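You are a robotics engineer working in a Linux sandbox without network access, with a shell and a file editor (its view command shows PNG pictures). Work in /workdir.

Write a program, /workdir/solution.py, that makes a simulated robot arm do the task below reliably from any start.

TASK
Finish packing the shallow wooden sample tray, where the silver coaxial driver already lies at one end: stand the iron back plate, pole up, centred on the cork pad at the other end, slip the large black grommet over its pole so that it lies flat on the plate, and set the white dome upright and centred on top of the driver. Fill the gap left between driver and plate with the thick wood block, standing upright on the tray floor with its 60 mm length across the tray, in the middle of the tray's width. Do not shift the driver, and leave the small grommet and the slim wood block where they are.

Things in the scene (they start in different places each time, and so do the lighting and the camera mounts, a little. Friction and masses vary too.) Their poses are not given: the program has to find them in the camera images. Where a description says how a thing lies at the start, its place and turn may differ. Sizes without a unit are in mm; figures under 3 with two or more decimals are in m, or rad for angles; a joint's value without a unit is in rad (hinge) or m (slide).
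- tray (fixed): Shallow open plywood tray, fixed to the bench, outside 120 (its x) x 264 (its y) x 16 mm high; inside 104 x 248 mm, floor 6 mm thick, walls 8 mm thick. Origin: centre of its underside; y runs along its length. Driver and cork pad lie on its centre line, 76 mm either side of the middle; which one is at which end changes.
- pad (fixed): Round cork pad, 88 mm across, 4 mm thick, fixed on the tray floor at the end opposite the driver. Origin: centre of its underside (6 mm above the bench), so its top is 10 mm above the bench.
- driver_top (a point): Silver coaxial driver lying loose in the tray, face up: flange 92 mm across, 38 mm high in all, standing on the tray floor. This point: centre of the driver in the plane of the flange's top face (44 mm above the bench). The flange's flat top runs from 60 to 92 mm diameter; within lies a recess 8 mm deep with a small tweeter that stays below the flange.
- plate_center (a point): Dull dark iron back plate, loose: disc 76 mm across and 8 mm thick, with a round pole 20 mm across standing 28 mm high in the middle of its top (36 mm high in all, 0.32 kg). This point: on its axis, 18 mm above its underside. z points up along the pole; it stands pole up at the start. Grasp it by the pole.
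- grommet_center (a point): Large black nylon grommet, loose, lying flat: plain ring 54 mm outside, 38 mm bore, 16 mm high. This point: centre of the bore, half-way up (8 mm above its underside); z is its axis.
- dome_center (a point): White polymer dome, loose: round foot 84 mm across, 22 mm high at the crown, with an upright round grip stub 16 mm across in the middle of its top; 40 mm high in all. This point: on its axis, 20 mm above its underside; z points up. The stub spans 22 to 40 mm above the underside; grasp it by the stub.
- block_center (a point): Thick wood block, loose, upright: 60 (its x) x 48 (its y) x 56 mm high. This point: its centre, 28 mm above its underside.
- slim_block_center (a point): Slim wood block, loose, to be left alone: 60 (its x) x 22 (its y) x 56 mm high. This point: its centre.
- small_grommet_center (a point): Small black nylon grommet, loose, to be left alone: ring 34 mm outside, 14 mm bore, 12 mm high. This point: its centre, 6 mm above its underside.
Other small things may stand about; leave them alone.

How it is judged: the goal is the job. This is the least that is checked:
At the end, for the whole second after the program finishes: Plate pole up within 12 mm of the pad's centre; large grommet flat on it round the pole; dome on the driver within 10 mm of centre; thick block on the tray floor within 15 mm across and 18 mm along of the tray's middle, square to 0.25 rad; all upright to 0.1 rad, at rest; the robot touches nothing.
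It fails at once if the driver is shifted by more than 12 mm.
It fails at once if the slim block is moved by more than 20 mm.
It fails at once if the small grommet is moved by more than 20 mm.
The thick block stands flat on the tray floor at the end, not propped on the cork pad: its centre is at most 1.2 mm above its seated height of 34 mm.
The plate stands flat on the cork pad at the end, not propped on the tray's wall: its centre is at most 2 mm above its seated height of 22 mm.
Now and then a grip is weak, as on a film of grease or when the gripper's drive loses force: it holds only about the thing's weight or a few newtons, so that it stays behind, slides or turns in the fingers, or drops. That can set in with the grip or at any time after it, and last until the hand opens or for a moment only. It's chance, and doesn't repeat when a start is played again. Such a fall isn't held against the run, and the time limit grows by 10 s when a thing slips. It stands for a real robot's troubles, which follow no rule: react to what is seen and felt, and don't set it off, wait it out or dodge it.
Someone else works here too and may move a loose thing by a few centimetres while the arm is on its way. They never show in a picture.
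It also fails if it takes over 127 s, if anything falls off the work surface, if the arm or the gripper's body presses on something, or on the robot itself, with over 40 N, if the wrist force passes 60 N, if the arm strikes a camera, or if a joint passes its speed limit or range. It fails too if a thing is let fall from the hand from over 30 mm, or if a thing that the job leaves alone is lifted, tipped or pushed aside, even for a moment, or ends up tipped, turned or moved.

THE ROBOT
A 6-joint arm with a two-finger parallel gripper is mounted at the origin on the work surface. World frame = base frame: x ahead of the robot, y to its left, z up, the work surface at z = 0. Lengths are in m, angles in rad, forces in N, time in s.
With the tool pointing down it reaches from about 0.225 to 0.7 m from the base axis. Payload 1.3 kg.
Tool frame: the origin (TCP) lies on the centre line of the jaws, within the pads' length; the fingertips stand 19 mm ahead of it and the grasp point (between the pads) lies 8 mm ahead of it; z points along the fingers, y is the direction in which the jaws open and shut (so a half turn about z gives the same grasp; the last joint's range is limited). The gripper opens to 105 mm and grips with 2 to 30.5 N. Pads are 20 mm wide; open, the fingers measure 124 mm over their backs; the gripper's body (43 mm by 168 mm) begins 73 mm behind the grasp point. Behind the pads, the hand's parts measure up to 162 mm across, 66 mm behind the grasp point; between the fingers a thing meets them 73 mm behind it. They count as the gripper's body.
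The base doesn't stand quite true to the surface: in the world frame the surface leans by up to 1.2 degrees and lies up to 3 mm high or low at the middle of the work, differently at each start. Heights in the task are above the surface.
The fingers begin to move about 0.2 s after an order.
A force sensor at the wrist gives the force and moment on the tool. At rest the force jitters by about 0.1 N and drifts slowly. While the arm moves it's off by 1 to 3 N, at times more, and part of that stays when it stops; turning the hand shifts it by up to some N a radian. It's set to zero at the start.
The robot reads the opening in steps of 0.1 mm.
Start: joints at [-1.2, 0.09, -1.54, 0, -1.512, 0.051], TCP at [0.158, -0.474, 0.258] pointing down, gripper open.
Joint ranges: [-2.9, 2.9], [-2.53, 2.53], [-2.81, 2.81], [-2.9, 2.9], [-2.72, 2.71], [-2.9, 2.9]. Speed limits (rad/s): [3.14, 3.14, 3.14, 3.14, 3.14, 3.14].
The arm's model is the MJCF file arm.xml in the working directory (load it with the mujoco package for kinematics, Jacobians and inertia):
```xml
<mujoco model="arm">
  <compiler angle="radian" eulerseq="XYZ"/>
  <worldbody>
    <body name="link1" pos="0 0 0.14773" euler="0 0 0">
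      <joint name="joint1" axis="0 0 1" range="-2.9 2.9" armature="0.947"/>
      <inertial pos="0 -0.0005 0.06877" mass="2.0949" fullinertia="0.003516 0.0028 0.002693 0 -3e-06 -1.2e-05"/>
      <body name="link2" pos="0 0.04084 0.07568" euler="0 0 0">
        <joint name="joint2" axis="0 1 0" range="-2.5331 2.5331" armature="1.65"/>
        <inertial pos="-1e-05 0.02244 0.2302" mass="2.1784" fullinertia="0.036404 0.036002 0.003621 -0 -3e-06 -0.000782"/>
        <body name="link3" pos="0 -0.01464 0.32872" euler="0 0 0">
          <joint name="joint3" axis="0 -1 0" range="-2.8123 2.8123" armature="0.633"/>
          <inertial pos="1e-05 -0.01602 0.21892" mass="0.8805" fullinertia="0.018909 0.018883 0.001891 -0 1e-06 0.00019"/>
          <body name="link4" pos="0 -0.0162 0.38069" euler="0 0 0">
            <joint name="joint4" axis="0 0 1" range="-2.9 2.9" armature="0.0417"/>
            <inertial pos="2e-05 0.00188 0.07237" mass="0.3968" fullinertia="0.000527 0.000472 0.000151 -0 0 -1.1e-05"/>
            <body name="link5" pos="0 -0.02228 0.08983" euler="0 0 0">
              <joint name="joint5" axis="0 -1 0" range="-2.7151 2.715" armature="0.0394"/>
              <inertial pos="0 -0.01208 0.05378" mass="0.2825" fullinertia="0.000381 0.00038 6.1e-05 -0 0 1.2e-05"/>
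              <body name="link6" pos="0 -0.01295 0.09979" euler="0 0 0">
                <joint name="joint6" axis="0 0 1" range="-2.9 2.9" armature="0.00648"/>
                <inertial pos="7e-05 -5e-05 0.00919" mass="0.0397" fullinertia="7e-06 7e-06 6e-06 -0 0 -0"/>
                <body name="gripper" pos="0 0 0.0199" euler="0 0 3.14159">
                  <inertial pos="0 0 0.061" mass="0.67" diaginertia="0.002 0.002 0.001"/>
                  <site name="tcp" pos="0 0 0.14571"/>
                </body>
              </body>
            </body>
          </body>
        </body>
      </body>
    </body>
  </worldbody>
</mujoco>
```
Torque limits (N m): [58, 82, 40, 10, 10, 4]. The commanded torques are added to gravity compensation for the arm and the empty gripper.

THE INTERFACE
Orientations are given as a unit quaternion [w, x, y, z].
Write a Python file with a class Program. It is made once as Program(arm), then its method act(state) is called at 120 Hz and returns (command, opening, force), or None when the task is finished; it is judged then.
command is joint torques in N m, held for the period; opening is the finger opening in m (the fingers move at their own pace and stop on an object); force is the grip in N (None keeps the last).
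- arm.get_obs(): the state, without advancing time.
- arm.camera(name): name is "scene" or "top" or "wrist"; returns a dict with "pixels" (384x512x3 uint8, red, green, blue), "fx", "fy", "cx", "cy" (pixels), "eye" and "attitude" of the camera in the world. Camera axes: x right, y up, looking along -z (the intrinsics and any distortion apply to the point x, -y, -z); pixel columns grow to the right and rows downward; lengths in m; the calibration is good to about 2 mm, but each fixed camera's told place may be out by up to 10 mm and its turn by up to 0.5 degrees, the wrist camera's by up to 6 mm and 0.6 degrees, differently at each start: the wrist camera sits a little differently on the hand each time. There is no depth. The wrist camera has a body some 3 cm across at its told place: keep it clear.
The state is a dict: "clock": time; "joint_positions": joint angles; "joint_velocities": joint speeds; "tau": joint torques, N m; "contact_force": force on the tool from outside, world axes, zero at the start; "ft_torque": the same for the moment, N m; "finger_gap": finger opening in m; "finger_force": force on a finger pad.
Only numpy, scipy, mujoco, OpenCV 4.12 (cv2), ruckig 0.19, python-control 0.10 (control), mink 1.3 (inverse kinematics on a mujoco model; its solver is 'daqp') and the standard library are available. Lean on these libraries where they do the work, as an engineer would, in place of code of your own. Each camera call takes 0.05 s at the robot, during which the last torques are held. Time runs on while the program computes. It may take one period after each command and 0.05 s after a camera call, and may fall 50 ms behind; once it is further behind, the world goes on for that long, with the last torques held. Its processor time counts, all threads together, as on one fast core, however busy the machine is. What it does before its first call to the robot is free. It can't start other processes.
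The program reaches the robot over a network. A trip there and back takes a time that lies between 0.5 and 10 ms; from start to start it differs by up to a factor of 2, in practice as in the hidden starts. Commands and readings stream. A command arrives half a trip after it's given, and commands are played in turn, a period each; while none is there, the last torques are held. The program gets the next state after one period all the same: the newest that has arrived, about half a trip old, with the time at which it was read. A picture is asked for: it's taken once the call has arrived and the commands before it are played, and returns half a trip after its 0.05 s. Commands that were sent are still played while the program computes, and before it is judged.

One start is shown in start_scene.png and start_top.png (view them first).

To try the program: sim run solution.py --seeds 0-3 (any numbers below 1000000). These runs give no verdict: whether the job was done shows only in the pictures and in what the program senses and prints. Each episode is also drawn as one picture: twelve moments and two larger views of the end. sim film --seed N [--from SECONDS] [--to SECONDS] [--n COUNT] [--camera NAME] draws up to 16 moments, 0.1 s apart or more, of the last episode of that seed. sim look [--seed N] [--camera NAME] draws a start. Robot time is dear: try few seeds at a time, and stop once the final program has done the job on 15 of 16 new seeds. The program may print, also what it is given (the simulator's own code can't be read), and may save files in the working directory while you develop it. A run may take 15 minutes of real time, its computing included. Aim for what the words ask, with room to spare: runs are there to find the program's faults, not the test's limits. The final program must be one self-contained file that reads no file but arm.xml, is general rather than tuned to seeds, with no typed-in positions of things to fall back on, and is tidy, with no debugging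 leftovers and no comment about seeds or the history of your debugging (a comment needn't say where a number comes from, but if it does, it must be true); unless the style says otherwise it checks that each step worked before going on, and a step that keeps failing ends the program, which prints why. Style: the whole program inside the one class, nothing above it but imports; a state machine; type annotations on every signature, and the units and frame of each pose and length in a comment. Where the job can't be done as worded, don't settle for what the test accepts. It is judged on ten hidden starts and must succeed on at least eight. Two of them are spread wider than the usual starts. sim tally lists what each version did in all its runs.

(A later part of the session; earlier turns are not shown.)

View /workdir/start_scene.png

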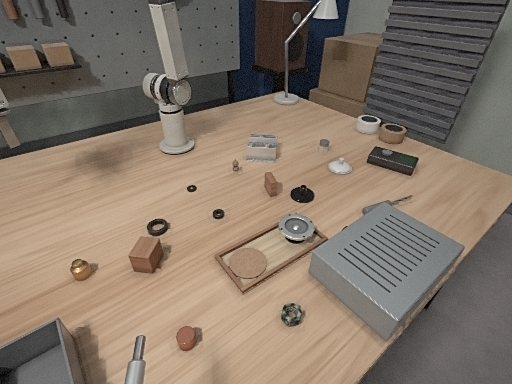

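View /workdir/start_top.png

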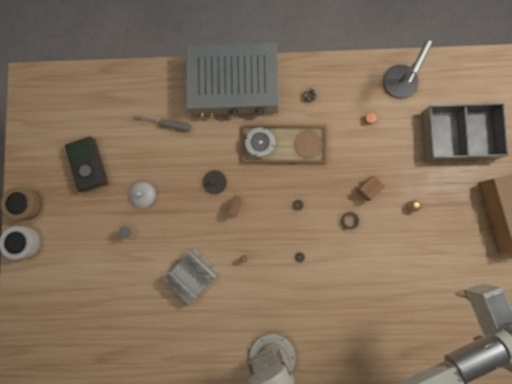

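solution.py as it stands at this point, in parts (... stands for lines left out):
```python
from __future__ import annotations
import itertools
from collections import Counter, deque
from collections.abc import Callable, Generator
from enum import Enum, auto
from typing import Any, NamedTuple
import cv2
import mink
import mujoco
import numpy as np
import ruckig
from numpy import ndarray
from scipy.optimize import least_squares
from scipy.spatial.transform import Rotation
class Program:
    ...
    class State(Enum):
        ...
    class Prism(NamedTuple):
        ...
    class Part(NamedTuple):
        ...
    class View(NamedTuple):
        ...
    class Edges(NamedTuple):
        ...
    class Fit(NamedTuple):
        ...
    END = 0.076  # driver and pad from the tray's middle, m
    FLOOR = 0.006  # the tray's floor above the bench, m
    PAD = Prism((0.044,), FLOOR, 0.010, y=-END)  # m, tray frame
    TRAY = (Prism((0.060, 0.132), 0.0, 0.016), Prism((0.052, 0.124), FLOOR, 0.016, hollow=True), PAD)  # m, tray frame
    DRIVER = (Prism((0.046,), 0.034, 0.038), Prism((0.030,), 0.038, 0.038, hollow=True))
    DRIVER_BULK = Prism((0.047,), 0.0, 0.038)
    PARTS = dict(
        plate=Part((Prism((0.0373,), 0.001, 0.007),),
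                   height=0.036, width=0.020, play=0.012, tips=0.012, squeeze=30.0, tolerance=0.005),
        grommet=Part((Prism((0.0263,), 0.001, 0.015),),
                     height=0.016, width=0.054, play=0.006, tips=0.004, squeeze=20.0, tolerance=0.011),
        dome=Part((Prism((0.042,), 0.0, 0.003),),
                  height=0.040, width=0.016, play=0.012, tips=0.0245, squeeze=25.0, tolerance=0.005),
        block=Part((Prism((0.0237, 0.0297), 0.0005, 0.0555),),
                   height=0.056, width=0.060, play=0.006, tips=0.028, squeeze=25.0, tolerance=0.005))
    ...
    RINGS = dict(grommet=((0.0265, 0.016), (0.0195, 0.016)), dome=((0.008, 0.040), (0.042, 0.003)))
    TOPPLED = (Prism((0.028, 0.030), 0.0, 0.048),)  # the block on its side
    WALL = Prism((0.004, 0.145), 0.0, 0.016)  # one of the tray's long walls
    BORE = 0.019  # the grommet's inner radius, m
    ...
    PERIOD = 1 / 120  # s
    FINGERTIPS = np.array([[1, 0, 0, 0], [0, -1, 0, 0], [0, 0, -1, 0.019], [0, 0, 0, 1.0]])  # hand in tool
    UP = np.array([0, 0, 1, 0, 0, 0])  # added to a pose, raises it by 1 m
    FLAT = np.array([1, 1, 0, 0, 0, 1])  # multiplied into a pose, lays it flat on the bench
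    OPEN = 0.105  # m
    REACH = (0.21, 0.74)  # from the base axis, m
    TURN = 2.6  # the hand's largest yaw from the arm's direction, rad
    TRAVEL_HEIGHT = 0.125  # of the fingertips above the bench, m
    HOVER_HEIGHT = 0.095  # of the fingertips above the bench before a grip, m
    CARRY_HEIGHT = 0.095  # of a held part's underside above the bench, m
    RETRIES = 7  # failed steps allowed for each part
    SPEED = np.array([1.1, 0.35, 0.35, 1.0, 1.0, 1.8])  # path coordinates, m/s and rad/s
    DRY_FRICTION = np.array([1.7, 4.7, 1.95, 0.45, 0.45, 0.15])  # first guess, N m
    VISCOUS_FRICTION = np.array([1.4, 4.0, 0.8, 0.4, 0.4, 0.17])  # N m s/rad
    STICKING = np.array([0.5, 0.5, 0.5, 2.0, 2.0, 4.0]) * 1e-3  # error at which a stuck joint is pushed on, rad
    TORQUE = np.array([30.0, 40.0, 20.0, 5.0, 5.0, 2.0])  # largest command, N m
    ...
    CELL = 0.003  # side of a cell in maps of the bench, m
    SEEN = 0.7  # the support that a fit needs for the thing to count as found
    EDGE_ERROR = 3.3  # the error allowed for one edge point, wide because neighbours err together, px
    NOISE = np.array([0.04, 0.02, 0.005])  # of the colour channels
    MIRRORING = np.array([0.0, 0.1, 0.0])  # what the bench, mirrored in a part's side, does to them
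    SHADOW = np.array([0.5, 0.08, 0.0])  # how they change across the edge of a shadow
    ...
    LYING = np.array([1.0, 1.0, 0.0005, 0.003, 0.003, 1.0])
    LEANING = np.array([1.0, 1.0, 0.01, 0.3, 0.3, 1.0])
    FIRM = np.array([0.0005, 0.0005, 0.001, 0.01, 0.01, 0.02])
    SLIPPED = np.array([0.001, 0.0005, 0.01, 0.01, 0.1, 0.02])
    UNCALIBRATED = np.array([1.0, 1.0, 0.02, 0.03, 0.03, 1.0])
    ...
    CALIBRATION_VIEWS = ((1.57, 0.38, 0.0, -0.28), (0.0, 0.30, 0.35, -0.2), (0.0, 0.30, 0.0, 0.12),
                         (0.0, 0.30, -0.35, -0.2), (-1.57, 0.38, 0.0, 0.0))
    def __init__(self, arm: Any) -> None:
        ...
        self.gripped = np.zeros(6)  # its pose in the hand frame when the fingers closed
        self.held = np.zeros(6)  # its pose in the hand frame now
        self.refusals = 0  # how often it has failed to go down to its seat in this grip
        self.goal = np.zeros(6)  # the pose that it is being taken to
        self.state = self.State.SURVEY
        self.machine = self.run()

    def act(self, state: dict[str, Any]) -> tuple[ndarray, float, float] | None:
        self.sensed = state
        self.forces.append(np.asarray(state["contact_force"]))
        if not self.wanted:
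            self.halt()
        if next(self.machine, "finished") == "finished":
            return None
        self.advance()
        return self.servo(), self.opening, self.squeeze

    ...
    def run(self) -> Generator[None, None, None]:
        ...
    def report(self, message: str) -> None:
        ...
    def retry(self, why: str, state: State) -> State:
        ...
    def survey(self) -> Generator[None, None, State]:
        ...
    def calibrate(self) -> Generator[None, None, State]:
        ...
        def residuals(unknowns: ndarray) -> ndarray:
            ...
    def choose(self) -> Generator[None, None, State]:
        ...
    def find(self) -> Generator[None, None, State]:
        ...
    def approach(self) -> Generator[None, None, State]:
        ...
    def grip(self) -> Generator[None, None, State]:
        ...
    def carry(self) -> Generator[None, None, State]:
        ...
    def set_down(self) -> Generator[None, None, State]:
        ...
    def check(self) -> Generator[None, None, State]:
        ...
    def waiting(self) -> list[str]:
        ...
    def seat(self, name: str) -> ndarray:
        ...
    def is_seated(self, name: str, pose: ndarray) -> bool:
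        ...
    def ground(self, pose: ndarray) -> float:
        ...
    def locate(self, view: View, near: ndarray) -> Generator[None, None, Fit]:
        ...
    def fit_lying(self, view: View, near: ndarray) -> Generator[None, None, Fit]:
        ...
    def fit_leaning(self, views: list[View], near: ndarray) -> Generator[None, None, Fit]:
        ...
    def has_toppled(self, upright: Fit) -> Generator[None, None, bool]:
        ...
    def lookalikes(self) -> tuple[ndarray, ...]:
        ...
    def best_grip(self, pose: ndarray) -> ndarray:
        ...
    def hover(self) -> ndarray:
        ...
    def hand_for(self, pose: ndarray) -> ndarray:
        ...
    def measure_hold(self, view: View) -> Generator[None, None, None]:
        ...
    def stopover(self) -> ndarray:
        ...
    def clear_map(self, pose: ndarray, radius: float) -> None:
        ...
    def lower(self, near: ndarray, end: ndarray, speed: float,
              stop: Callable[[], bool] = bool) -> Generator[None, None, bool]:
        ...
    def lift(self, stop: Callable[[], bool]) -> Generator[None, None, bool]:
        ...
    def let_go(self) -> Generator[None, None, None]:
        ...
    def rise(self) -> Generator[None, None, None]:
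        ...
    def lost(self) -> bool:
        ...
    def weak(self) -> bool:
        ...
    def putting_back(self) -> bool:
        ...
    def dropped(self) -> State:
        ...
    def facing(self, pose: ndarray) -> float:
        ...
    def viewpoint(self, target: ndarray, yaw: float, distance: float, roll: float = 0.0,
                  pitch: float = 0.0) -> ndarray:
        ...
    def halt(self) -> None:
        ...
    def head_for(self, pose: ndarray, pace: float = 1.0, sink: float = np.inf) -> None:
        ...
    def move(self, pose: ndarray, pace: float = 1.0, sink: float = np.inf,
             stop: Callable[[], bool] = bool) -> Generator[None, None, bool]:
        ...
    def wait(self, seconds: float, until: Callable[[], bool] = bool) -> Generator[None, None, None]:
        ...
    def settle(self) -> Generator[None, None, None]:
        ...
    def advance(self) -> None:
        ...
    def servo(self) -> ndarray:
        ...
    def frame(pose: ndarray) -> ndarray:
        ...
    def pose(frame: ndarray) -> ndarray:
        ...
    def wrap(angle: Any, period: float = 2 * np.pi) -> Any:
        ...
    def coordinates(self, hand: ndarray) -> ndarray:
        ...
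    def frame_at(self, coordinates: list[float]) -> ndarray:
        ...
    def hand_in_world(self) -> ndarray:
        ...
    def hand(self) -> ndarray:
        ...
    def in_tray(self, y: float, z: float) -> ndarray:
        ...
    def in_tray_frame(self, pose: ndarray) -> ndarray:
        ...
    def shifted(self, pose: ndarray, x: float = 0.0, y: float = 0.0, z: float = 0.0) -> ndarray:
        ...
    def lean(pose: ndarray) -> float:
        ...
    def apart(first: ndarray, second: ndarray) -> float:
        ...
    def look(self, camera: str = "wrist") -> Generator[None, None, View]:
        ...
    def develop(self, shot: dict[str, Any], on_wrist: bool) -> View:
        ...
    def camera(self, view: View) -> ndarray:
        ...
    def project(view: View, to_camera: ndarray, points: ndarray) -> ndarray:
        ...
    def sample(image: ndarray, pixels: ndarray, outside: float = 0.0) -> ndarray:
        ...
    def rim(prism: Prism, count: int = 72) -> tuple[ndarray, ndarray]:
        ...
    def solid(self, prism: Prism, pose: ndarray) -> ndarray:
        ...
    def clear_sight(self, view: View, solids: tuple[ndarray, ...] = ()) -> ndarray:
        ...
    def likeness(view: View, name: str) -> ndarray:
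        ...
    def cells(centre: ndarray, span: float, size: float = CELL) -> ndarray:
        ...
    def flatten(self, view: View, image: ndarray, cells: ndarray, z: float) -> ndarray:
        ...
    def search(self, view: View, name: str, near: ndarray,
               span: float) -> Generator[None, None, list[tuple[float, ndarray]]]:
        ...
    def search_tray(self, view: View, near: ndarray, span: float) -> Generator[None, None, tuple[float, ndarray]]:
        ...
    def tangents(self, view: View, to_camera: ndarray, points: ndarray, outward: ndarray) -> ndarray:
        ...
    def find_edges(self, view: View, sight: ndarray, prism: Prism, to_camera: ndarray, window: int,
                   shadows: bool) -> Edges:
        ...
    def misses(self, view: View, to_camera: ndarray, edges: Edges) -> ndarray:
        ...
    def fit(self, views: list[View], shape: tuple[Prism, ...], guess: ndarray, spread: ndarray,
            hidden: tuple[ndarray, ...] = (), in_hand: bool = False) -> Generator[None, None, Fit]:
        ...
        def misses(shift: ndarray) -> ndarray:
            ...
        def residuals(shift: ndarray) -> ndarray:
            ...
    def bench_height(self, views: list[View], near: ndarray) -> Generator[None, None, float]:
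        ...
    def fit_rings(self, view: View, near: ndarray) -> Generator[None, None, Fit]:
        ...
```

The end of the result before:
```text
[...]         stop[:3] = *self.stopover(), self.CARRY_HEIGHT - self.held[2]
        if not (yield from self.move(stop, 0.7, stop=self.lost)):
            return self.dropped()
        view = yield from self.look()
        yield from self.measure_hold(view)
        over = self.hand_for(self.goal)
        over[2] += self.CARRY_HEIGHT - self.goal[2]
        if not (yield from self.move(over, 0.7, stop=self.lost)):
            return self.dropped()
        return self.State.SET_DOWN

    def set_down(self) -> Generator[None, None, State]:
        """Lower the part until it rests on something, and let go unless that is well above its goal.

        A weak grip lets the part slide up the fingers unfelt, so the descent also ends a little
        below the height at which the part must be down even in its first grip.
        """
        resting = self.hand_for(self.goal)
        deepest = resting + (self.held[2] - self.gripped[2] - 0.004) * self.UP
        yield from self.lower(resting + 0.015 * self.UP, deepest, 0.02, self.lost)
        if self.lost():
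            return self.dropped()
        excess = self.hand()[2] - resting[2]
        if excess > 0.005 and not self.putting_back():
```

```bash
cd /workdir && sed -n 420,870p solution.py; cat dev/ed.py
```

```text
        if excess > 0.005 and not self.putting_back():
            self.refusals += 1
            if self.putting_back():
                self.goal = self.poses[self.name]
            if not (yield from self.lift(self.lost)):
                return self.dropped()
            return self.retry(f"came to rest {excess * 1000:.0f} mm above its seat", self.State.CARRY)
        yield from self.let_go()
        self.leads[self.name].insert(0, self.goal)
        if not self.putting_back():
            self.poses[self.name] = self.goal
            self.packed.add(self.name)
        return self.State.CHECK

    def check(self) -> Generator[None, None, State]:
        """Look at the whole tray: any part that isn't on its seat goes back on the list."""
        yield from self.rise()
        self.opening = self.OPEN
        yield from self.move(self.viewpoint(self.tray, self.facing(self.tray), 0.29, pitch=-0.16))
        view = yield from self.look()
        self.checked = True
        if "dome" not in self.packed:
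            driver = yield from self.fit([view], self.DRIVER, self.driver, self.LYING)
            if driver.support > 0.85:
                self.driver[:2] = driver.pose[:2]
        for name in [name for name in self.PARTS if name in self.packed]:
            self.name, seat = name, self.seat(name)
            fit = yield from self.fit_lying(view, seat)
            if fit.support > self.SEEN:
                self.poses[name] = fit.pose
            if fit.support <= self.SEEN or not self.is_seated(name, fit.pose):
                self.packed.remove(name)
                self.leads[name].insert(0, self.poses[name])
                if self.retry("not seen on its seat", self.State.CHOOSE) is self.State.FAILED:
                    return self.State.FAILED
        return self.State.CHOOSE

    # ---------------------------------------------------------------- handling

    def waiting(self) -> list[str]:
        """The parts that are still to be packed, in the order of packing."""
        return [name for name in self.PARTS if name not in self.packed]

    def seat(self, name: str) -> ndarray:
        """The pose that a part should have in the end."""
        match name:
            case "plate":
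                return self.in_tray(-self.END, 0.010)
            case "grommet":
                return self.shifted(self.poses["plate"], z=0.008)
            case "dome":
                return self.shifted(self.driver, z=0.038)
            case _:  # midway between the pad's edge and the driver's, its length across the tray
                driver_edge = self.in_tray_frame(self.driver)[1] - self.DRIVER[0].half[0]
                pad_edge = self.PAD.y + self.PAD.half[0]
                return self.in_tray((driver_edge + pad_edge) / 2, self.FLOOR) + (0, 0, 0, 0, 0, np.pi / 2)

    def is_seated(self, name: str, pose: ndarray) -> bool:
        seat = self.seat(name)
        square = name != "block" or abs(self.wrap(pose[5] - seat[5], np.pi)) < 0.08
        return bool(self.apart(pose, seat) < self.PARTS[name].tolerance and self.lean(pose) < 0.08 and square)

    def ground(self, pose: ndarray) -> float:
        """The height (m above the bench) of the surface under a pose."""
        across, along = self.in_tray_frame(pose)
        if self.apart(pose, self.driver) < 0.04:
            return self.seat("dome")[2]
        if self.name != "plate" and "plate" in self.packed and self.apart(pose, self.poses["plate"]) < 0.035:
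            return self.seat("grommet")[2]
        if np.hypot(across, along + self.END) < 0.044:
            return self.seat("plate")[2]
        return self.FLOOR if abs(across) < 0.06 and abs(along) < 0.132 else 0.0

    def locate(self, view: View, near: ndarray) -> Generator[None, None, Fit]:
        """The best fit of the current part near a pose: lying flat or, if it may have fallen, leaning."""
        matches = yield from self.search(view, self.name, np.r_[near[:2], self.ground(near), 0, 0, 0], 0.11)
        guesses = [pose for score, pose in matches[:2] if score > 0.35] + [near]
        if self.apart(near, self.seat(self.name)) < 0.05:
            guesses.insert(0, self.seat(self.name))
        fits = []
        for guess in guesses:
            fits.append((yield from self.fit_lying(view, guess)))
            if fits[-1].support > 0.8:
                return fits[-1]
        if self.name in self.handled and max(fit.support for fit in fits) < self.SEEN:
            for guess in guesses[:2]:
                fits.append((yield from self.fit_leaning([view], guess)))
        return max(fits, key=lambda fit: fit.support)

    def fit_lying(self, view: View, near: ndarray) -> Generator[None, None, Fit]:
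        """Fit the current part, lying flat on whatever is under a pose."""
        guess = np.r_[near[:2], self.ground(near), 0, 0, near[5]]
        if self.name in self.RINGS and self.apart(guess, self.seat(self.name)) < 0.02:
            return (yield from self.fit_rings(view, guess))
        return (yield from self.fit([view], self.PARTS[self.name].shape, guess, self.LYING, self.lookalikes()))

    def fit_leaning(self, views: list[View], near: ndarray) -> Generator[None, None, Fit]:
        """Fit the current part, propped up on one side near a pose."""
        shape, fits = self.PARTS[self.name].shape, []
        middle = self.shifted(near, z=shape[0].high / 2)
        for roll, pitch in ((0.22, 0), (-0.22, 0), (0, 0.22), (0, -0.22)):
            guess = np.r_[middle[:2], self.ground(near) + 0.006 + shape[0].high / 2, roll, pitch, near[5]]
            guess = self.shifted(guess, z=-shape[0].high / 2)
            fits.append((yield from self.fit(views, shape, guess, self.LEANING, self.lookalikes())))
        return max(fits, key=lambda fit: fit.support if self.lean(fit.pose) < 0.6 else -1.0)

    def has_toppled(self, upright: Fit) -> Generator[None, None, bool]:
        """Whether the block in the overhead picture fits much better lying on its side than upright."""
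        for turn in (0, np.pi / 2):
            guess = np.r_[upright.pose[:2], self.ground(upright.pose), 0, 0, upright.pose[5] + turn]
            fit = yield from self.fit([self.overhead], self.TOPPLED, guess, self.LYING, self.lookalikes())
            if fit.support > max(0.88, upright.support + 0.15):
                return True
        return False

    def lookalikes(self) -> tuple[ndarray, ...]:
        """Known solids (m, bench frame) of the current part's colour, whose edges could pass for its own."""
        if self.name == "block":
            return tuple(self.solid(self.WALL, self.shifted(self.tray, x=x)) for x in (-0.056, 0.056))
        if self.name == "plate" and "grommet" in self.packed:
            return (self.solid(self.PARTS["grommet"].shape[0], self.poses["grommet"]),)
        return ()

    def best_grip(self, pose: ndarray) -> ndarray:
        """The hand pose on the current part that keeps the fingers and the gripper's body clearest of clutter."""
        part, view = self.PARTS[self.name], self.overhead
        own = self.solid(self.Prism(tuple(np.add(part.shape[0].half, 0.002)), 0, part.shape[0].high), pose)
        clutter = cv2.blur(self.likeness(view, "clutter") * self.clear_sight(view, (own,)), (9, 9))
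        to_camera = np.linalg.inv(self.camera(view))
        # Points (m, hand frame) that the fingers sweep on their way down, and points under the body's ends.
        inside = part.width / 2 + part.play
        fingers = np.array([[(x, side * (inside + y), z) for x in (-0.014, 0, 0.014) for side in (-1, 1)
                             for y in (0, 0.01, 0.02) for z in (0, 0, 0.025, 0.05)]])
        body = np.array([[(x, y, 0.075) for x in (-0.025, 0.025) for y in (-0.09, -0.07, 0.07, 0.09)]])
        step = np.pi if len(part.shape[0].half) == 2 else np.pi / 12
        grips = []
        for yaw in np.arange(0, 2 * np.pi, step):
            hand = self.frame(pose) @ self.frame(np.array([0, 0, part.tips, 0, 0, yaw]))
            crowding = [self.sample(clutter, self.project(view, to_camera @ hand, points)).mean()
                        for points in (fingers, body)]
            turn = self.coordinates(hand)[5]
            if abs(turn) < self.TURN:
                grips.append((crowding[0] + 0.15 * crowding[1] + 0.01 * turn ** 2, self.pose(hand)))
        return min(grips, key=lambda grip: grip[0])[1]

    def hover(self) -> ndarray:
        """The hand pose from which the fingers go straight onto the current part."""
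        part = self.PARTS[self.name]
        over_part = part.height - part.tips + 0.025
        return self.shifted(self.grip_pose, z=max(self.HOVER_HEIGHT - self.grip_pose[2], over_part))

    def hand_for(self, pose: ndarray) -> ndarray:
        """The hand pose that gives the held part this pose, or one that looks the same."""
        is_round = len(self.PARTS[self.name].shape[0].half) == 1
        azimuth = np.arctan2(pose[1], pose[0])
        if is_round:
            yaw = self.grip_pose[5] if self.putting_back() else self.facing(pose)
        else:
            turn = np.clip(self.coordinates(self.hand_in_world())[5], -0.9, 0.9)
            yaw = azimuth + turn + self.wrap(pose[5] - azimuth - turn, np.pi)
        return self.pose(self.frame(np.r_[pose[:3], 0, 0, yaw]) @ np.linalg.inv(self.frame(self.held)))

    def measure_hold(self, view: View) -> Generator[None, None, None]:
        """Work out the held part's pose in the hand: as it was gripped, or slid and turned between the pads."""
        part = self.PARTS[self.name]
        hand = np.linalg.inv(self.bench) @ view.hand
        pivot = (part.height - self.gripped[2]) / 2  # the middle of the grip; m, part frame
        shape = tuple(prism._replace(low=prism.low - pivot, high=prism.high - pivot) for prism in part.shape)
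        centre = self.shifted(self.gripped, z=pivot)
        firm = yield from self.fit([view], shape, self.pose(hand @ self.frame(centre)), self.FIRM, in_hand=True)
        self.held = self.gripped
        if firm.support > 0.7:
            return
        fits = []
        for slide, pitch in itertools.product((0, -0.008, -0.016), (0, 0.2, -0.2, 0.45, -0.45)):
            guess = self.pose(hand @ self.frame(centre + (0, 0, slide, 0, pitch, 0)))
            fits.append((yield from self.fit([view], shape, guess, self.SLIPPED, in_hand=True)))
            if fits[-1].support > 0.9:
                break
        fit = max(fits, key=lambda fit: fit.support)
        seen = self.pose(np.linalg.inv(hand) @ self.frame(fit.pose)) * (1, 0, 1, 0, 1, 0)
        slide, turn = centre[2] - seen[2], seen[4]
        credible = fit.support > max(0.8, firm.support + 0.25) and slide < part.height + self.gripped[2] - 0.002
        if credible and (slide > 0.003 or abs(turn) > 0.1):
            self.held = self.shifted(seen, z=-pivot)
            self.report(f"{self.name}: has slid {slide * 1000:.0f} mm and turned {turn:.2f} rad in the fingers")

    def stopover(self) -> ndarray:
        """A place (x, y; m, bench frame) near the goal by way of which the part passes over the least clutter."""
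        start, goal = (self.coordinates(self.frame(pose))[:2] for pose in (self.hand(), self.goal))
        places = self.cells(self.goal, 0.18, 0.015).reshape(-1, 2)
        radii = np.linalg.norm(places, axis=1)
        beside_goal = np.linalg.norm(places - self.goal[:2], axis=1) > 0.09
        allowed = beside_goal & (radii > self.REACH[0] + 0.05) & (radii < max(start[1], goal[1]))
        polar = np.c_[np.arctan2(places[:, 1], places[:, 0]), radii][allowed]
        share = np.linspace(0, 1, 25)[:, None, None]
        route = np.concatenate([start + share * (polar - start), polar + share * (goal - polar)])
        route = route[..., 1:] * np.dstack([np.cos(route[..., 0]), np.sin(route[..., 0])])
        danger = cv2.blur(cv2.dilate(cv2.blur(self.map, (5, 5)), np.ones((21, 21))), (15, 15))
        crowding = self.sample(danger, (route - self.map_cells[0, 0]) / self.CELL)
        lengths = np.linalg.norm(np.diff(route, axis=0), axis=2)
        cost = np.sum(lengths * (0.05 + crowding[1:]), axis=0) + 0.15 * crowding[len(share)]
        return places[allowed][cost.argmin()]

    def clear_map(self, pose: ndarray, radius: float) -> None:
        """Mark the bench as free within `radius` m of a pose."""
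        centre = np.round((pose[:2] - self.map_cells[0, 0]) / self.CELL).astype(int)
        cv2.circle(self.map, centre.tolist(), round(radius / self.CELL), 0, -1)

    def lower(self, near: ndarray, end: ndarray, speed: float,
              stop: Callable[[], bool] = bool) -> Generator[None, None, bool]:
        """Lower the hand to one pose, then at `speed` m/s to another. True if a touch or `stop` halted it."""
        # Each leg: its end pose, its speed (m/s) and the rise in upward force that counts as a touch (N).
        for target, sink, limit in ((near, 0.08, 6.0), (end, speed, 3.5)):
            yield from self.wait(0.06)
            rest = np.mean(self.forces, axis=0)[2]
            if not (yield from self.move(target, 0.6, sink,
                                         lambda: stop() or np.mean(self.forces, axis=0)[2] - rest > limit)):
                self.halt()
                return True
        return False

    def lift(self, stop: Callable[[], bool]) -> Generator[None, None, bool]:
        """Raise the held part straight up to carrying height; False if `stop` ended the move early."""
        pose = self.hand()
        pose[2] = max(self.CARRY_HEIGHT - self.held[2], pose[2] + 0.03)
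        return (yield from self.move(pose, 0.6, stop=stop))

    def let_go(self) -> Generator[None, None, None]:
        """Open the fingers just clear of the part."""
        part = self.PARTS[self.name]
        self.opening = min(max(self.sensed["finger_gap"], part.width) + 2 * part.play, self.OPEN)
        yield from self.wait(1.5, lambda: self.sensed["finger_gap"] > self.opening - 0.002)

    def rise(self) -> Generator[None, None, None]:
        """Go straight up to the height at which the hand travels."""
        pose = self.hand()
        if pose[2] < self.TRAVEL_HEIGHT - 0.01:
            yield from self.move(np.r_[pose[:2], self.TRAVEL_HEIGHT, pose[3:]], 0.8)

    def lost(self) -> bool:
        """Whether the fingers have closed on nothing."""
        return bool(self.sensed["finger_gap"] < self.PARTS[self.name].width - 0.005)

    def weak(self) -> bool:
        """Whether the pads press much less than they were told to."""
        return bool(self.sensed["finger_force"] < 0.6 * self.squeeze)

    def putting_back(self) -> bool:
        """Whether the held part is on its way back to where it was picked up, to be gripped afresh."""
        return self.refusals >= 2

    def dropped(self) -> State:
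        """The part has left the fingers: it is sought under the hand first."""
        self.leads[self.name].insert(0, self.hand() * self.FLAT)
        return self.retry("slipped out of the fingers", self.State.FIND)

    def facing(self, pose: ndarray) -> float:
        """The hand's yaw (rad, bench frame) at a pose with the jaws along the tray and the camera outwards."""
        azimuth = np.arctan2(pose[1], pose[0])
        return azimuth + self.wrap(self.tray[5] - azimuth, np.pi)

    def viewpoint(self, target: ndarray, yaw: float, distance: float, roll: float = 0.0,
                  pitch: float = 0.0) -> ndarray:
        """The hand pose that shows a pose's origin from `distance` m, just above the picture's middle."""
        hand = np.array([0, 0, 0, roll, pitch, yaw])
        spot = self.frame(hand) @ self.eye @ np.array([0, -0.13 * distance, distance, 1])
        hand[:3] = target[:3] - spot[:3]
        return hand

    # ---------------------------------------------------------------- motion

    def halt(self) -> None:
        """Make the place where the arm is now its reference, at rest."""
        joints = np.array(self.sensed["joint_positions"])
        self.reference.update(joints)
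        self.wanted.extend([joints] * 4)
        self.path.current_position = self.coordinates(self.hand_in_world())
        self.path.current_velocity = self.path.current_acceleration = np.zeros(6)
        self.moving = False

    def head_for(self, pose: ndarray, pace: float = 1.0, sink: float = np.inf) -> None:
        """Start towards a hand pose, at a share of full speed and at most `sink` m/s vertically."""
        speed = self.SPEED * pace
        self.path.max_acceleration = 3 * speed
        self.path.max_jerk = 25 * speed
        speed[2] = min(speed[2], sink)
        self.path.max_velocity = speed
        self.path.target_position = self.coordinates(self.bench @ self.frame(pose))
        self.moving = True

    def move(self, pose: ndarray, pace: float = 1.0, sink: float = np.inf,
             stop: Callable[[], bool] = bool) -> Generator[None, None, bool]:
        """Move the hand to a pose; False if `stop` ended the move early."""
        self.head_for(pose, pace, sink)
        while self.moving:
            if stop():
                return False
            yield
        return True

    def wait(self, seconds: float, until: Callable[[], bool] = bool) -> Generator[None, None, None]:
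        end = self.sensed["clock"] + seconds
        while self.sensed["clock"] < end and not until():
            yield

    def settle(self) -> Generator[None, None, None]:
        """Wait for the arm to come to rest."""
        yield from self.wait(0.1)
        yield from self.wait(0.5, lambda: np.abs(self.sensed["joint_velocities"]).max() < 0.006)

    def advance(self) -> None:
        """Take one step along the path and turn it into a joint reference."""
        if self.moving:
            self.moving = self.planner.update(self.path, self.path_step) == ruckig.Result.Working
            self.path_step.pass_to_input(self.path)
            tool = self.frame_at(self.path.current_position) @ np.linalg.inv(self.FINGERTIPS)
            self.tool_task.set_target(mink.SE3.from_matrix(tool))
            for _ in range(2):
                velocity = mink.solve_ik(self.reference, [self.tool_task], self.PERIOD, "daqp",
                                         damping=1e-6, limits=self.joint_limits)
                self.reference.integrate_inplace(velocity, self.PERIOD)
        self.wanted.append(self.reference.q.copy())

    def servo(self) -> ndarray:
        """Computed-torque control with learnt dry friction. The feedforward leads by the network's delay."""
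        self.data.qpos[:] = self.sensed["joint_positions"]
        self.data.qvel[:] = self.sensed["joint_velocities"]
        mujoco.mj_forward(self.model, self.data)
        inertia = np.zeros((6, 6))
        mujoco.mj_fullM(self.model, self.data, inertia)
        speeds = np.diff(self.wanted, axis=0) / self.PERIOD
        acceleration = (speeds[2] - speeds[1]) / self.PERIOD
        error = self.wanted[1] - self.data.qpos
        feedback = inertia @ (420 * error + 29 * ((speeds[0] + speeds[1]) / 2 - self.data.qvel))
        sliding = np.tanh(speeds[2] / 0.005)
        self.integral = np.clip(self.integral + 1200 * np.diag(inertia) * error * self.PERIOD,
                                -0.2 * self.TORQUE, 0.2 * self.TORQUE)
        self.friction = np.clip(self.friction + 3 * feedback * sliding * self.PERIOD,
                                0.4 * self.DRY_FRICTION, 2 * self.DRY_FRICTION)
        push = sliding + 0.7 * (1 - np.abs(sliding)) * np.tanh(error / self.STICKING)
        torque = (inertia @ acceleration + self.data.qfrc_bias + self.VISCOUS_FRICTION * speeds[2]
                  + self.friction * push + feedback + self.integral)
        return np.clip(torque, -self.TORQUE, self.TORQUE)

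    # ---------------------------------------------------------------- frames

    @staticmethod
    def frame(pose: ndarray) -> ndarray:
        frame = np.eye(4)
        frame[:3, :3] = Rotation.from_euler("xyz", pose[3:]).as_matrix()
        frame[:3, 3] = pose[:3]
        return frame

    @staticmethod
    def pose(frame: ndarray) -> ndarray:
        return np.r_[frame[:3, 3], Rotation.from_matrix(frame[:3, :3]).as_euler("xyz")]

    @staticmethod
    def wrap(angle: Any, period: float = 2 * np.pi) -> Any:
        return (angle + period / 2) % period - period / 2

    def coordinates(self, hand: ndarray) -> ndarray:
        """Path coordinates of a hand frame in the world: azimuth, radius, z, roll, pitch, yaw less azimuth."""
        x, y, z, roll, pitch, yaw = self.pose(hand)
        azimuth = np.arctan2(y, x)
        return np.array([azimuth, np.hypot(x, y), z, roll, pitch, self.wrap(yaw - azimuth)])

    def frame_at(self, coordinates: list[float]) -> ndarray:
        """The hand frame in the world at these path coordinates."""
        azimuth, radius, z, roll, pitch, turn = coordinates
        return self.frame(np.array([radius * np.cos(azimuth), radius * np.sin(azimuth), z,
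                                    roll, pitch, azimuth + turn]))

    def hand_in_world(self) -> ndarray:
        self.data.qpos[:] = self.sensed["joint_positions"]
        mujoco.mj_kinematics(self.model, self.data)
        tool = np.eye(4)
        tool[:3, :3] = self.data.site("tcp").xmat.reshape(3, 3)
        tool[:3, 3] = self.data.site("tcp").xpos
        return tool @ self.FINGERTIPS

    def hand(self) -> ndarray:
        """The hand's measured pose."""
        return self.pose(np.linalg.inv(self.bench) @ self.hand_in_world())

    def in_tray(self, y: float, z: float) -> ndarray:
        """The pose of a place on the tray's centre line; y and z in m, tray frame."""
        return self.shifted(self.tray, y=y, z=z)

    def in_tray_frame(self, pose: ndarray) -> ndarray:
        """A pose's x and y in the tray frame, m."""
        return (np.linalg.inv(self.frame(self.tray)) @ self.frame(pose))[:2, 3]

    def shifted(self, pose: ndarray, x: float = 0.0, y: float = 0.0, z: float = 0.0) -> ndarray:
        """A pose moved along its own axes, m."""
        return np.r_[(self.frame(pose) @ (x, y, z, 1))[:3], pose[3:]]

    @staticmethod
    def lean(pose: ndarray) -> float:
        """How far a pose is from upright, rad."""
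        return float(np.hypot(pose[3], pose[4]))

    @staticmethod
    def apart(first: ndarray, second: ndarray) -> float:
        """The distance between two poses in plan, m."""
        return float(np.linalg.norm(first[:2] - second[:2]))

    # ---------------------------------------------------------------- pictures

    def look(self, camera: str = "wrist") -> Generator[None, None, View]:
        yield from self.settle()
        view = self.develop(self.arm.camera(camera), camera == "wrist")
        yield
        return view

    def develop(self, shot: dict[str, Any], on_wrist: bool) -> View:
        """Turn a picture into colour channels in which the wood's grain and shadows hardly show."""
        logs = cv2.log(cv2.GaussianBlur(shot["pixels"].astype(np.float32), (0, 0), 0.7) + 4)
        colours = cv2.transform(logs, np.array([[1 / 3, 1 / 3, 1 / 3], [-1, 0, 1], [0.55, -1, 0.45]]))
        small = cv2.resize(colours, None, fx=1 / 8, fy=1 / 8, interpolation=cv2.INTER_AREA)
        warm = small[small[..., 1] <= np.median(small[..., 1])]
        wood = np.median(warm, axis=0)
        is_wood = (np.abs(small - wood) < (0.6, 0.18, 0.02)).all(axis=2, keepdims=True).astype(np.float32)
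        around = ((cv2.GaussianBlur(small * is_wood, (0, 0), 5) + 0.01 * wood)
                  / (cv2.GaussianBlur(is_wood, (0, 0), 5)[..., None] + 0.01))
        told = np.eye(4)
        told[:3, :3] = Rotation.from_quat(shot["attitude"], scalar_first=True).as_matrix() * (1, -1, -1)
        told[:3, 3] = shot["eye"]
        lens = np.array([[shot["fx"], 0, shot["cx"]], [0, shot["fy"], shot["cy"]], [0, 0, 1]])
        return self.View(colours, colours - cv2.resize(around, colours.shape[1::-1]), lens, told, on_wrist,
                         self.hand_in_world(), self.sensed["finger_gap"])

    def camera(self, view: View) -> ndarray:
        """The camera's frame in the bench frame."""
        return np.linalg.inv(self.bench) @ (view.told @ self.mount if view.on_wrist else view.told)

    @staticmethod
    def project(view: View, to_camera: ndarray, points: ndarray) -> ndarray:
        """Pixels of points (m) whose frame is `to_camera` in the camera frame."""
        rays = (points @ to_camera[:3, :3].T + to_camera[:3, 3]) @ view.lens.T
        return rays[..., :2] / np.maximum(rays[..., 2:], 1e-3)

    @staticmethod
    def sample(image: ndarray, pixels: ndarray, outside: float = 0.0) -> ndarray:
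        """The image's values at a two-dimensional array of pixels."""
        return cv2.remap(image, pixels.astype(np.float32), None, cv2.INTER_LINEAR, borderValue=outside)

    @staticmethod
    def rim(prism: Prism, count: int = 72) -> tuple[ndarray, ndarray]:
        """Points round a prism (m, part frame, in plan) and the unit normals that lead out of its material."""
class Ed:
    def __init__(s): s.h=open('solution.py').read()
    def rep(s,a,b):
        assert s.h.count(a)==1,(a,s.h.count(a)); s.h=s.h.replace(a,b)
    def method(s,name,new):
        import re
        a=s.h.index('    def %s('%name); m=re.search(r'\n\n(    def |    @|    # -----)',s.h[a:]); b=a+m.start()+1 if m else len(s.h)
        s.h=s.h[:a]+new.lstrip('\n')+s.h[b:]
    def save(s):
        open('solution.py','w').write(s.h); open('dev/logged.py','w').write(s.h+open('dev/wrap.py').read())
```

```bash
cd /workdir && python - <<'E'
import sys; sys.path.insert(0,'dev')
from ed import Ed
e=Ed()
e.h=e.h.replace("Callable[[], bool] = bool)","Callable[[], bool] = lambda: False)")
def doc(sig,text):
    e.rep(sig+"\n",sig+'\n        """'+text+'"""\n')
doc("    def act(self, state: dict[str, Any]) -> tuple[ndarray, float, float] | None:","One control period: joint torques (N m), finger opening (m) and grip (N), or None at the end.")
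doc("    def is_seated(self, name: str, pose: ndarray) -> bool:","Whether a part in this pose is upright, centred on its seat and, if it is the block, square.")
doc("    def wait(self, seconds: float, until: Callable[[], bool] = lambda: False) -> Generator[None, None, None]:","Let time pass, or less of it if `until` comes true.")
doc("    def frame(pose: ndarray) -> ndarray:","A pose (m, rad) as a 4x4 matrix in the same frame.")
doc("    def pose(frame: ndarray) -> ndarray:","A 4x4 matrix as a pose (m, rad) in the same frame.")
doc("    def wrap(angle: Any, period: float = 2 * np.pi) -> Any:","An angle (rad) brought within half a period of zero.")
doc("    def hand_in_world(self) -> ndarray:","The hand's measured frame in the world, m.")
doc('    def look(self, camera: str = "wrist") -> Generator[None, None, View]:',"Take a picture once the arm is still.")
e.save()
E
awk 'length>120' solution.py; python -c "import ast;ast.parse(open('solution.py').read())"; md5sum solution.py; sim run solution.py --seeds 1000-1003
```

```text
ec80848cc68dd367e04d2ded7bb11c01  solution.py
seed 1000: ran (58.44 s, 0.69 s of it while the program computed)
  peaks (forces smoothed over 0.04 s; joint_speed as a share of its limit): {'wrist_N': 4.56, 'joint_speed': 0.63}; upsets: ['plate was moved 30 mm at 4.1 s']
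  printed:
      57.1 s  the tray is packed; mm off centre: plate 0.5, grommet 0.7, dome 0.7, block 0.1
seed 1001: ran (59.02 s, 0.43 s of it while the program computed)
  peaks (forces smoothed over 0.04 s; joint_speed as a share of its limit): {'wrist_N': 4.84, 'joint_speed': 0.63}; upsets: ['plate was moved 31 mm at 9.1 s']
  printed:
      57.7 s  the tray is packed; mm off centre: plate 0.5, grommet 0.0, dome 1.0, block 0.8
seed 1002: ran (60.16 s, 0.42 s of it while the program computed)
  peaks (forces smoothed over 0.04 s; joint_speed as a share of its limit): {'wrist_N': 4.6, 'joint_speed': 0.64}
  printed:
      58.9 s  the tray is packed; mm off centre: plate 0.2, grommet 0.7, dome 0.7, block 0.3
seed 1003: ran (69.96 s, 0.47 s of it while the program computed)
  peaks (forces smoothed over 0.04 s; joint_speed as a share of its limit): {'wrist_N': 4.18, 'joint_speed': 0.61}; upsets: ['plate was moved 34 mm at 1.8 s']
  printed:
      19.6 s  plate: came to rest 6 mm above its seat
      20.7 s  plate: has slid 6 mm and turned 0.06 rad in the fingers
      43.9 s  dome: slipped out of the fingers
      68.7 s  the tray is packed; mm off centre: plate 0.9, grommet 0.7, dome 1.0, block 0.5
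seed 1000 drawn, picture: /workdir/pics/film_25_1000.png
seed 1001 drawn, picture: /workdir/pics/film_25_1001.png
seed 1002 drawn, picture: /workdir/pics/film_25_1002.png
seed 1003 drawn, picture: /workdir/pics/film_25_1003.png
4 run
```

View /workdir/pics/film_25_1000.png

View /workdir/pics/film_25_1001.png

View /workdir/pics/film_25_1002.png

View /workdir/pics/film_25_1003.png

```bash
cd /workdir && sim tally | tail -2
```

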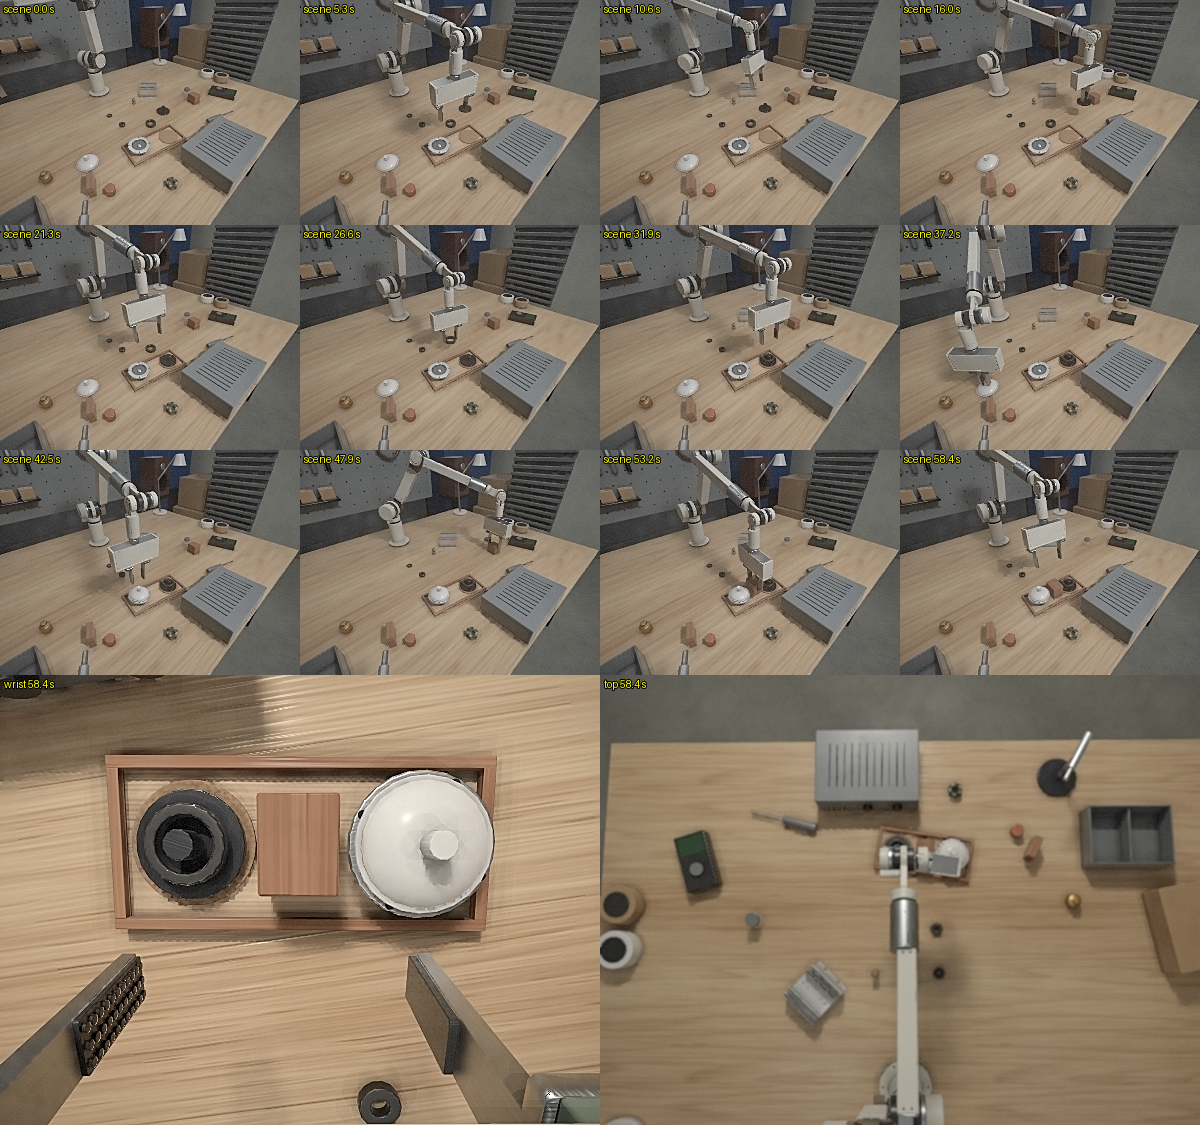

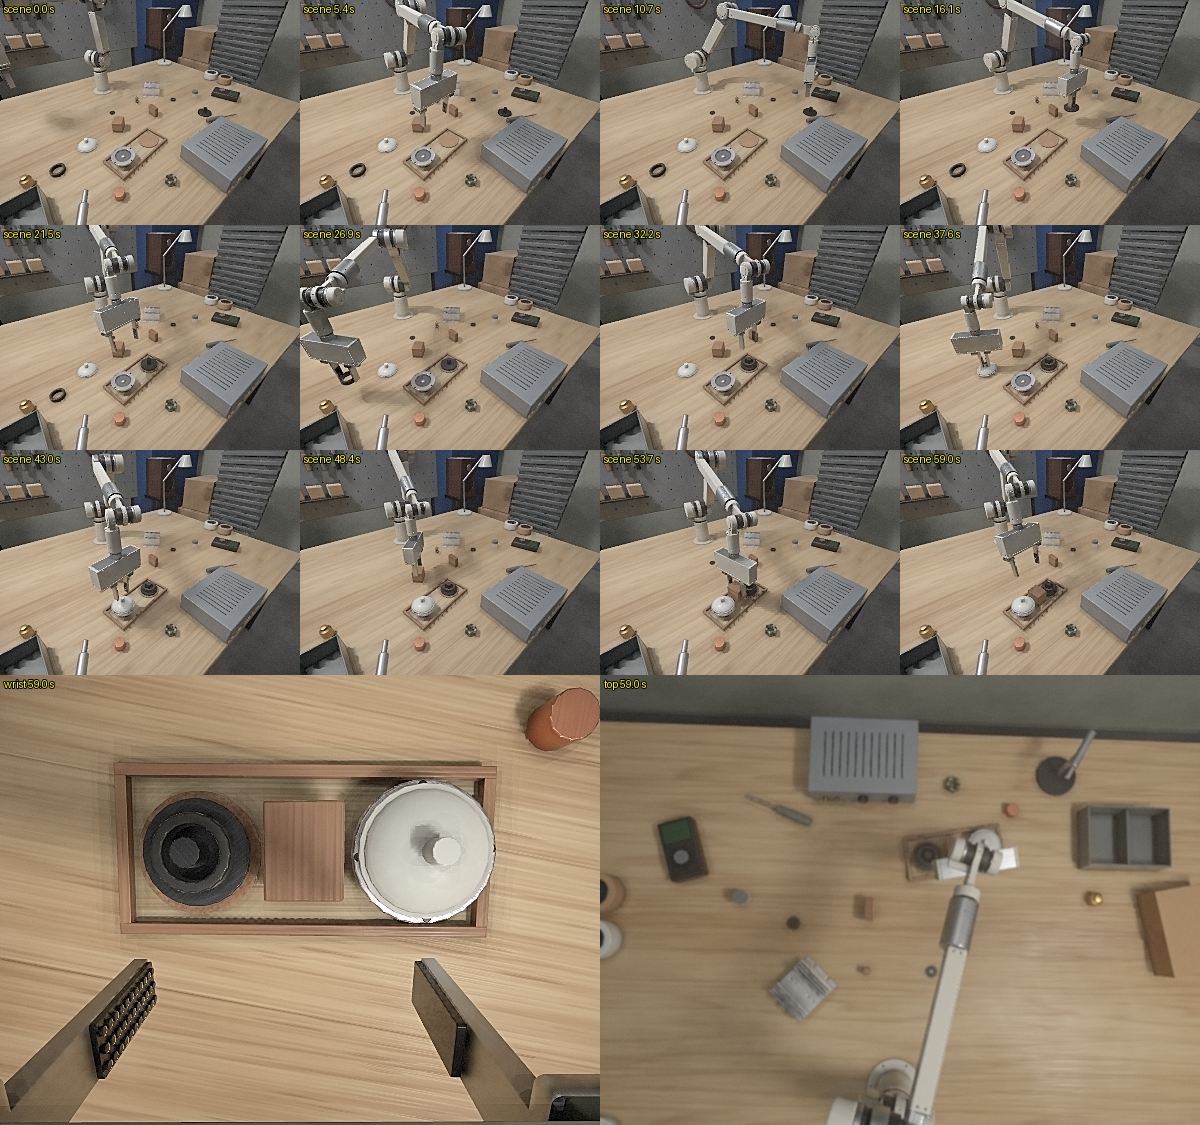

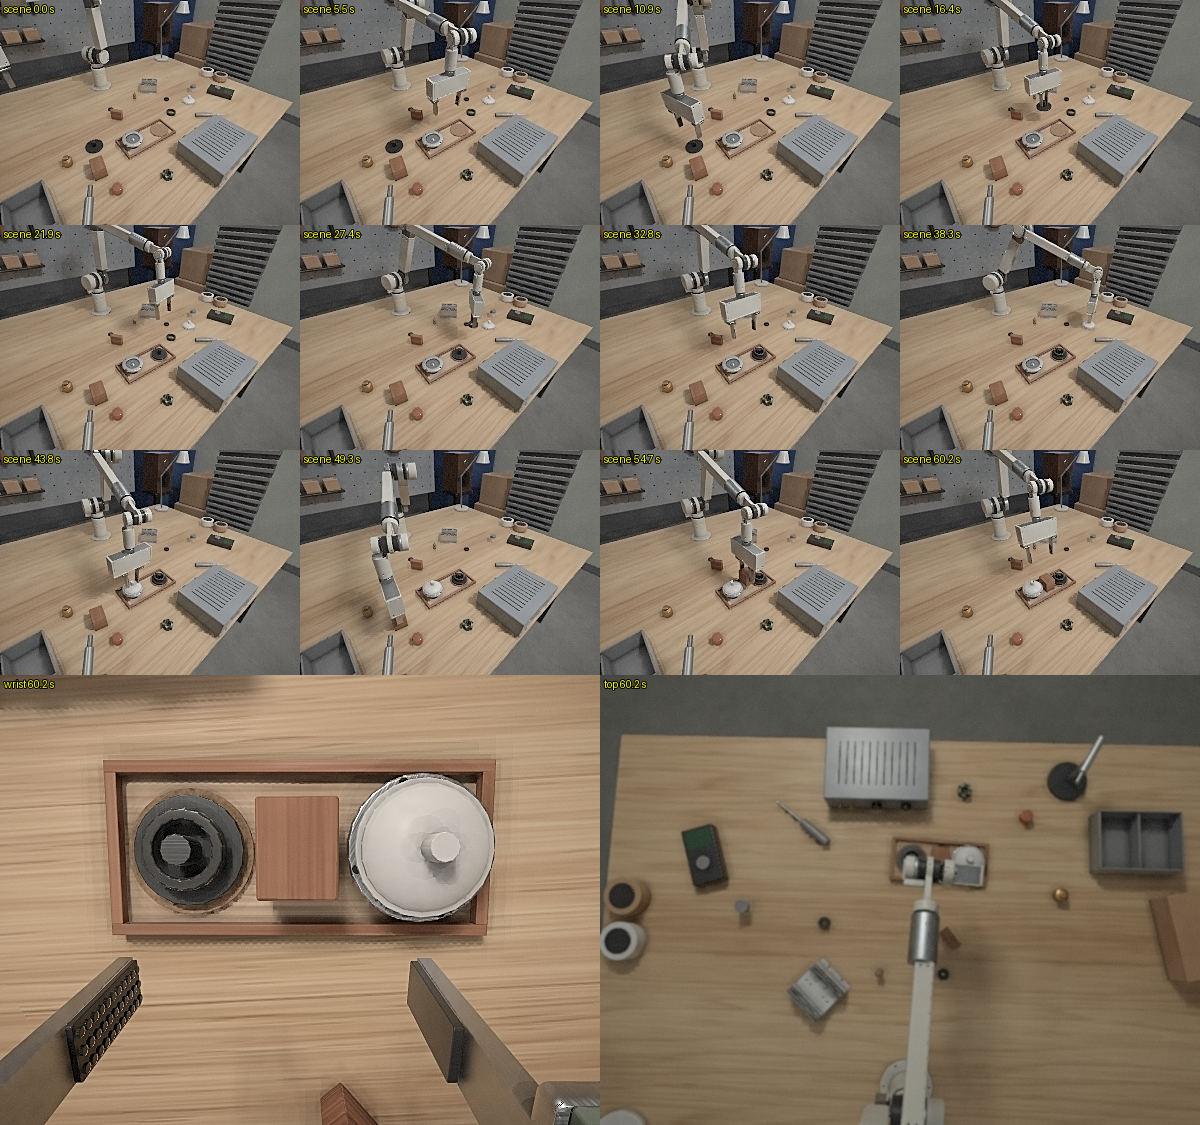

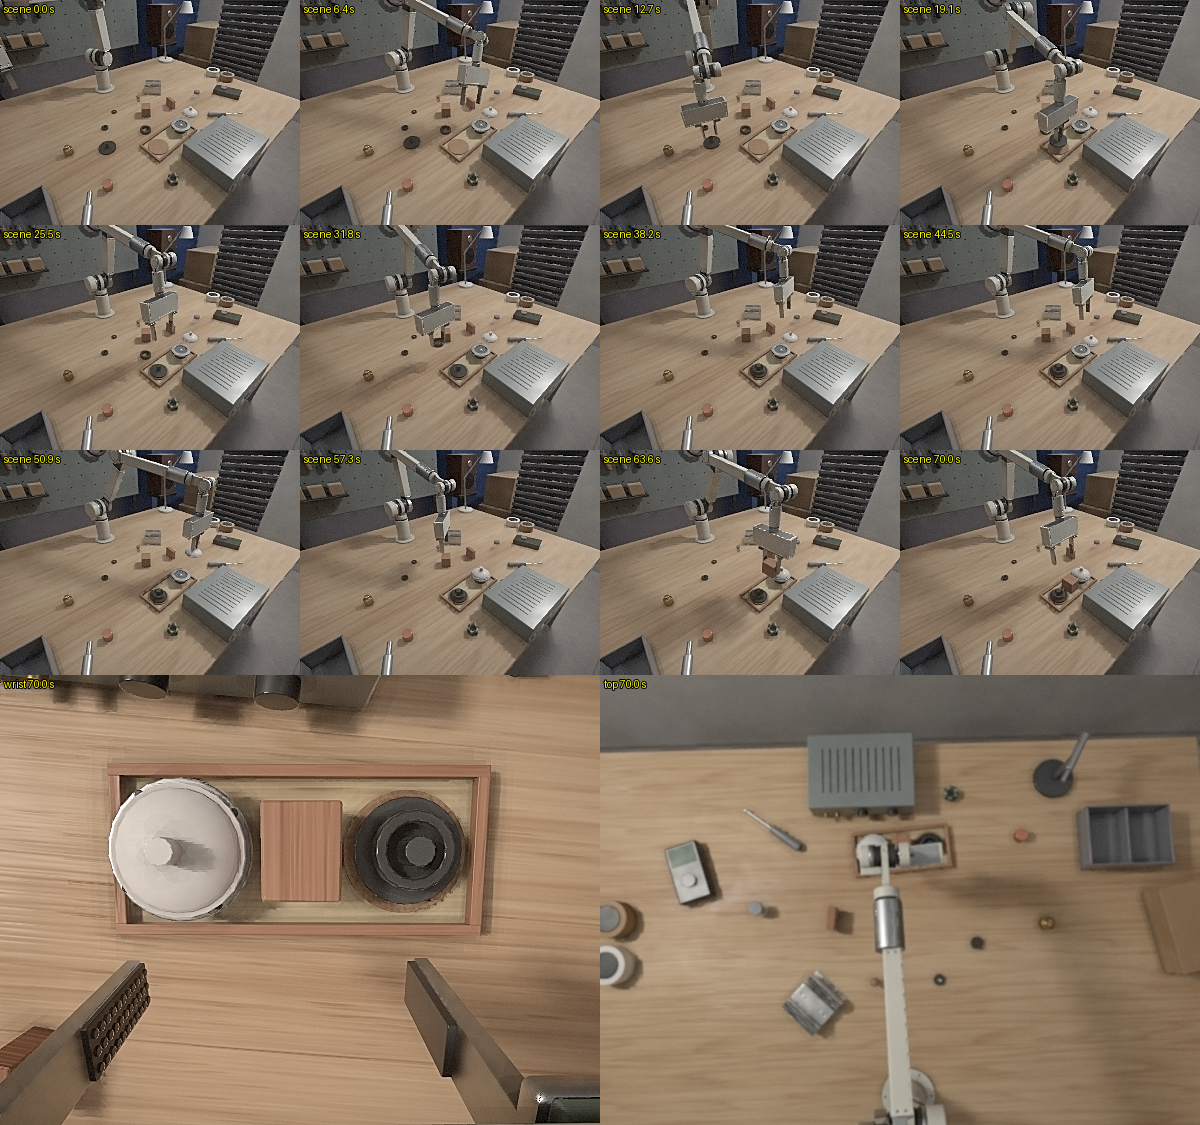

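```text
version 11, dev/logged.py: 3 runs, on seeds 74,135,143; peak wrist force 5 N, highest fall 0 mm, largest shift of a thing to be left alone 0 mm
version 12, solution.py as it stands: 4 runs, on seeds 1000-1003; peak wrist force 5 N, highest fall 50 mm, largest shift of a thing to be left alone 0 mm
```

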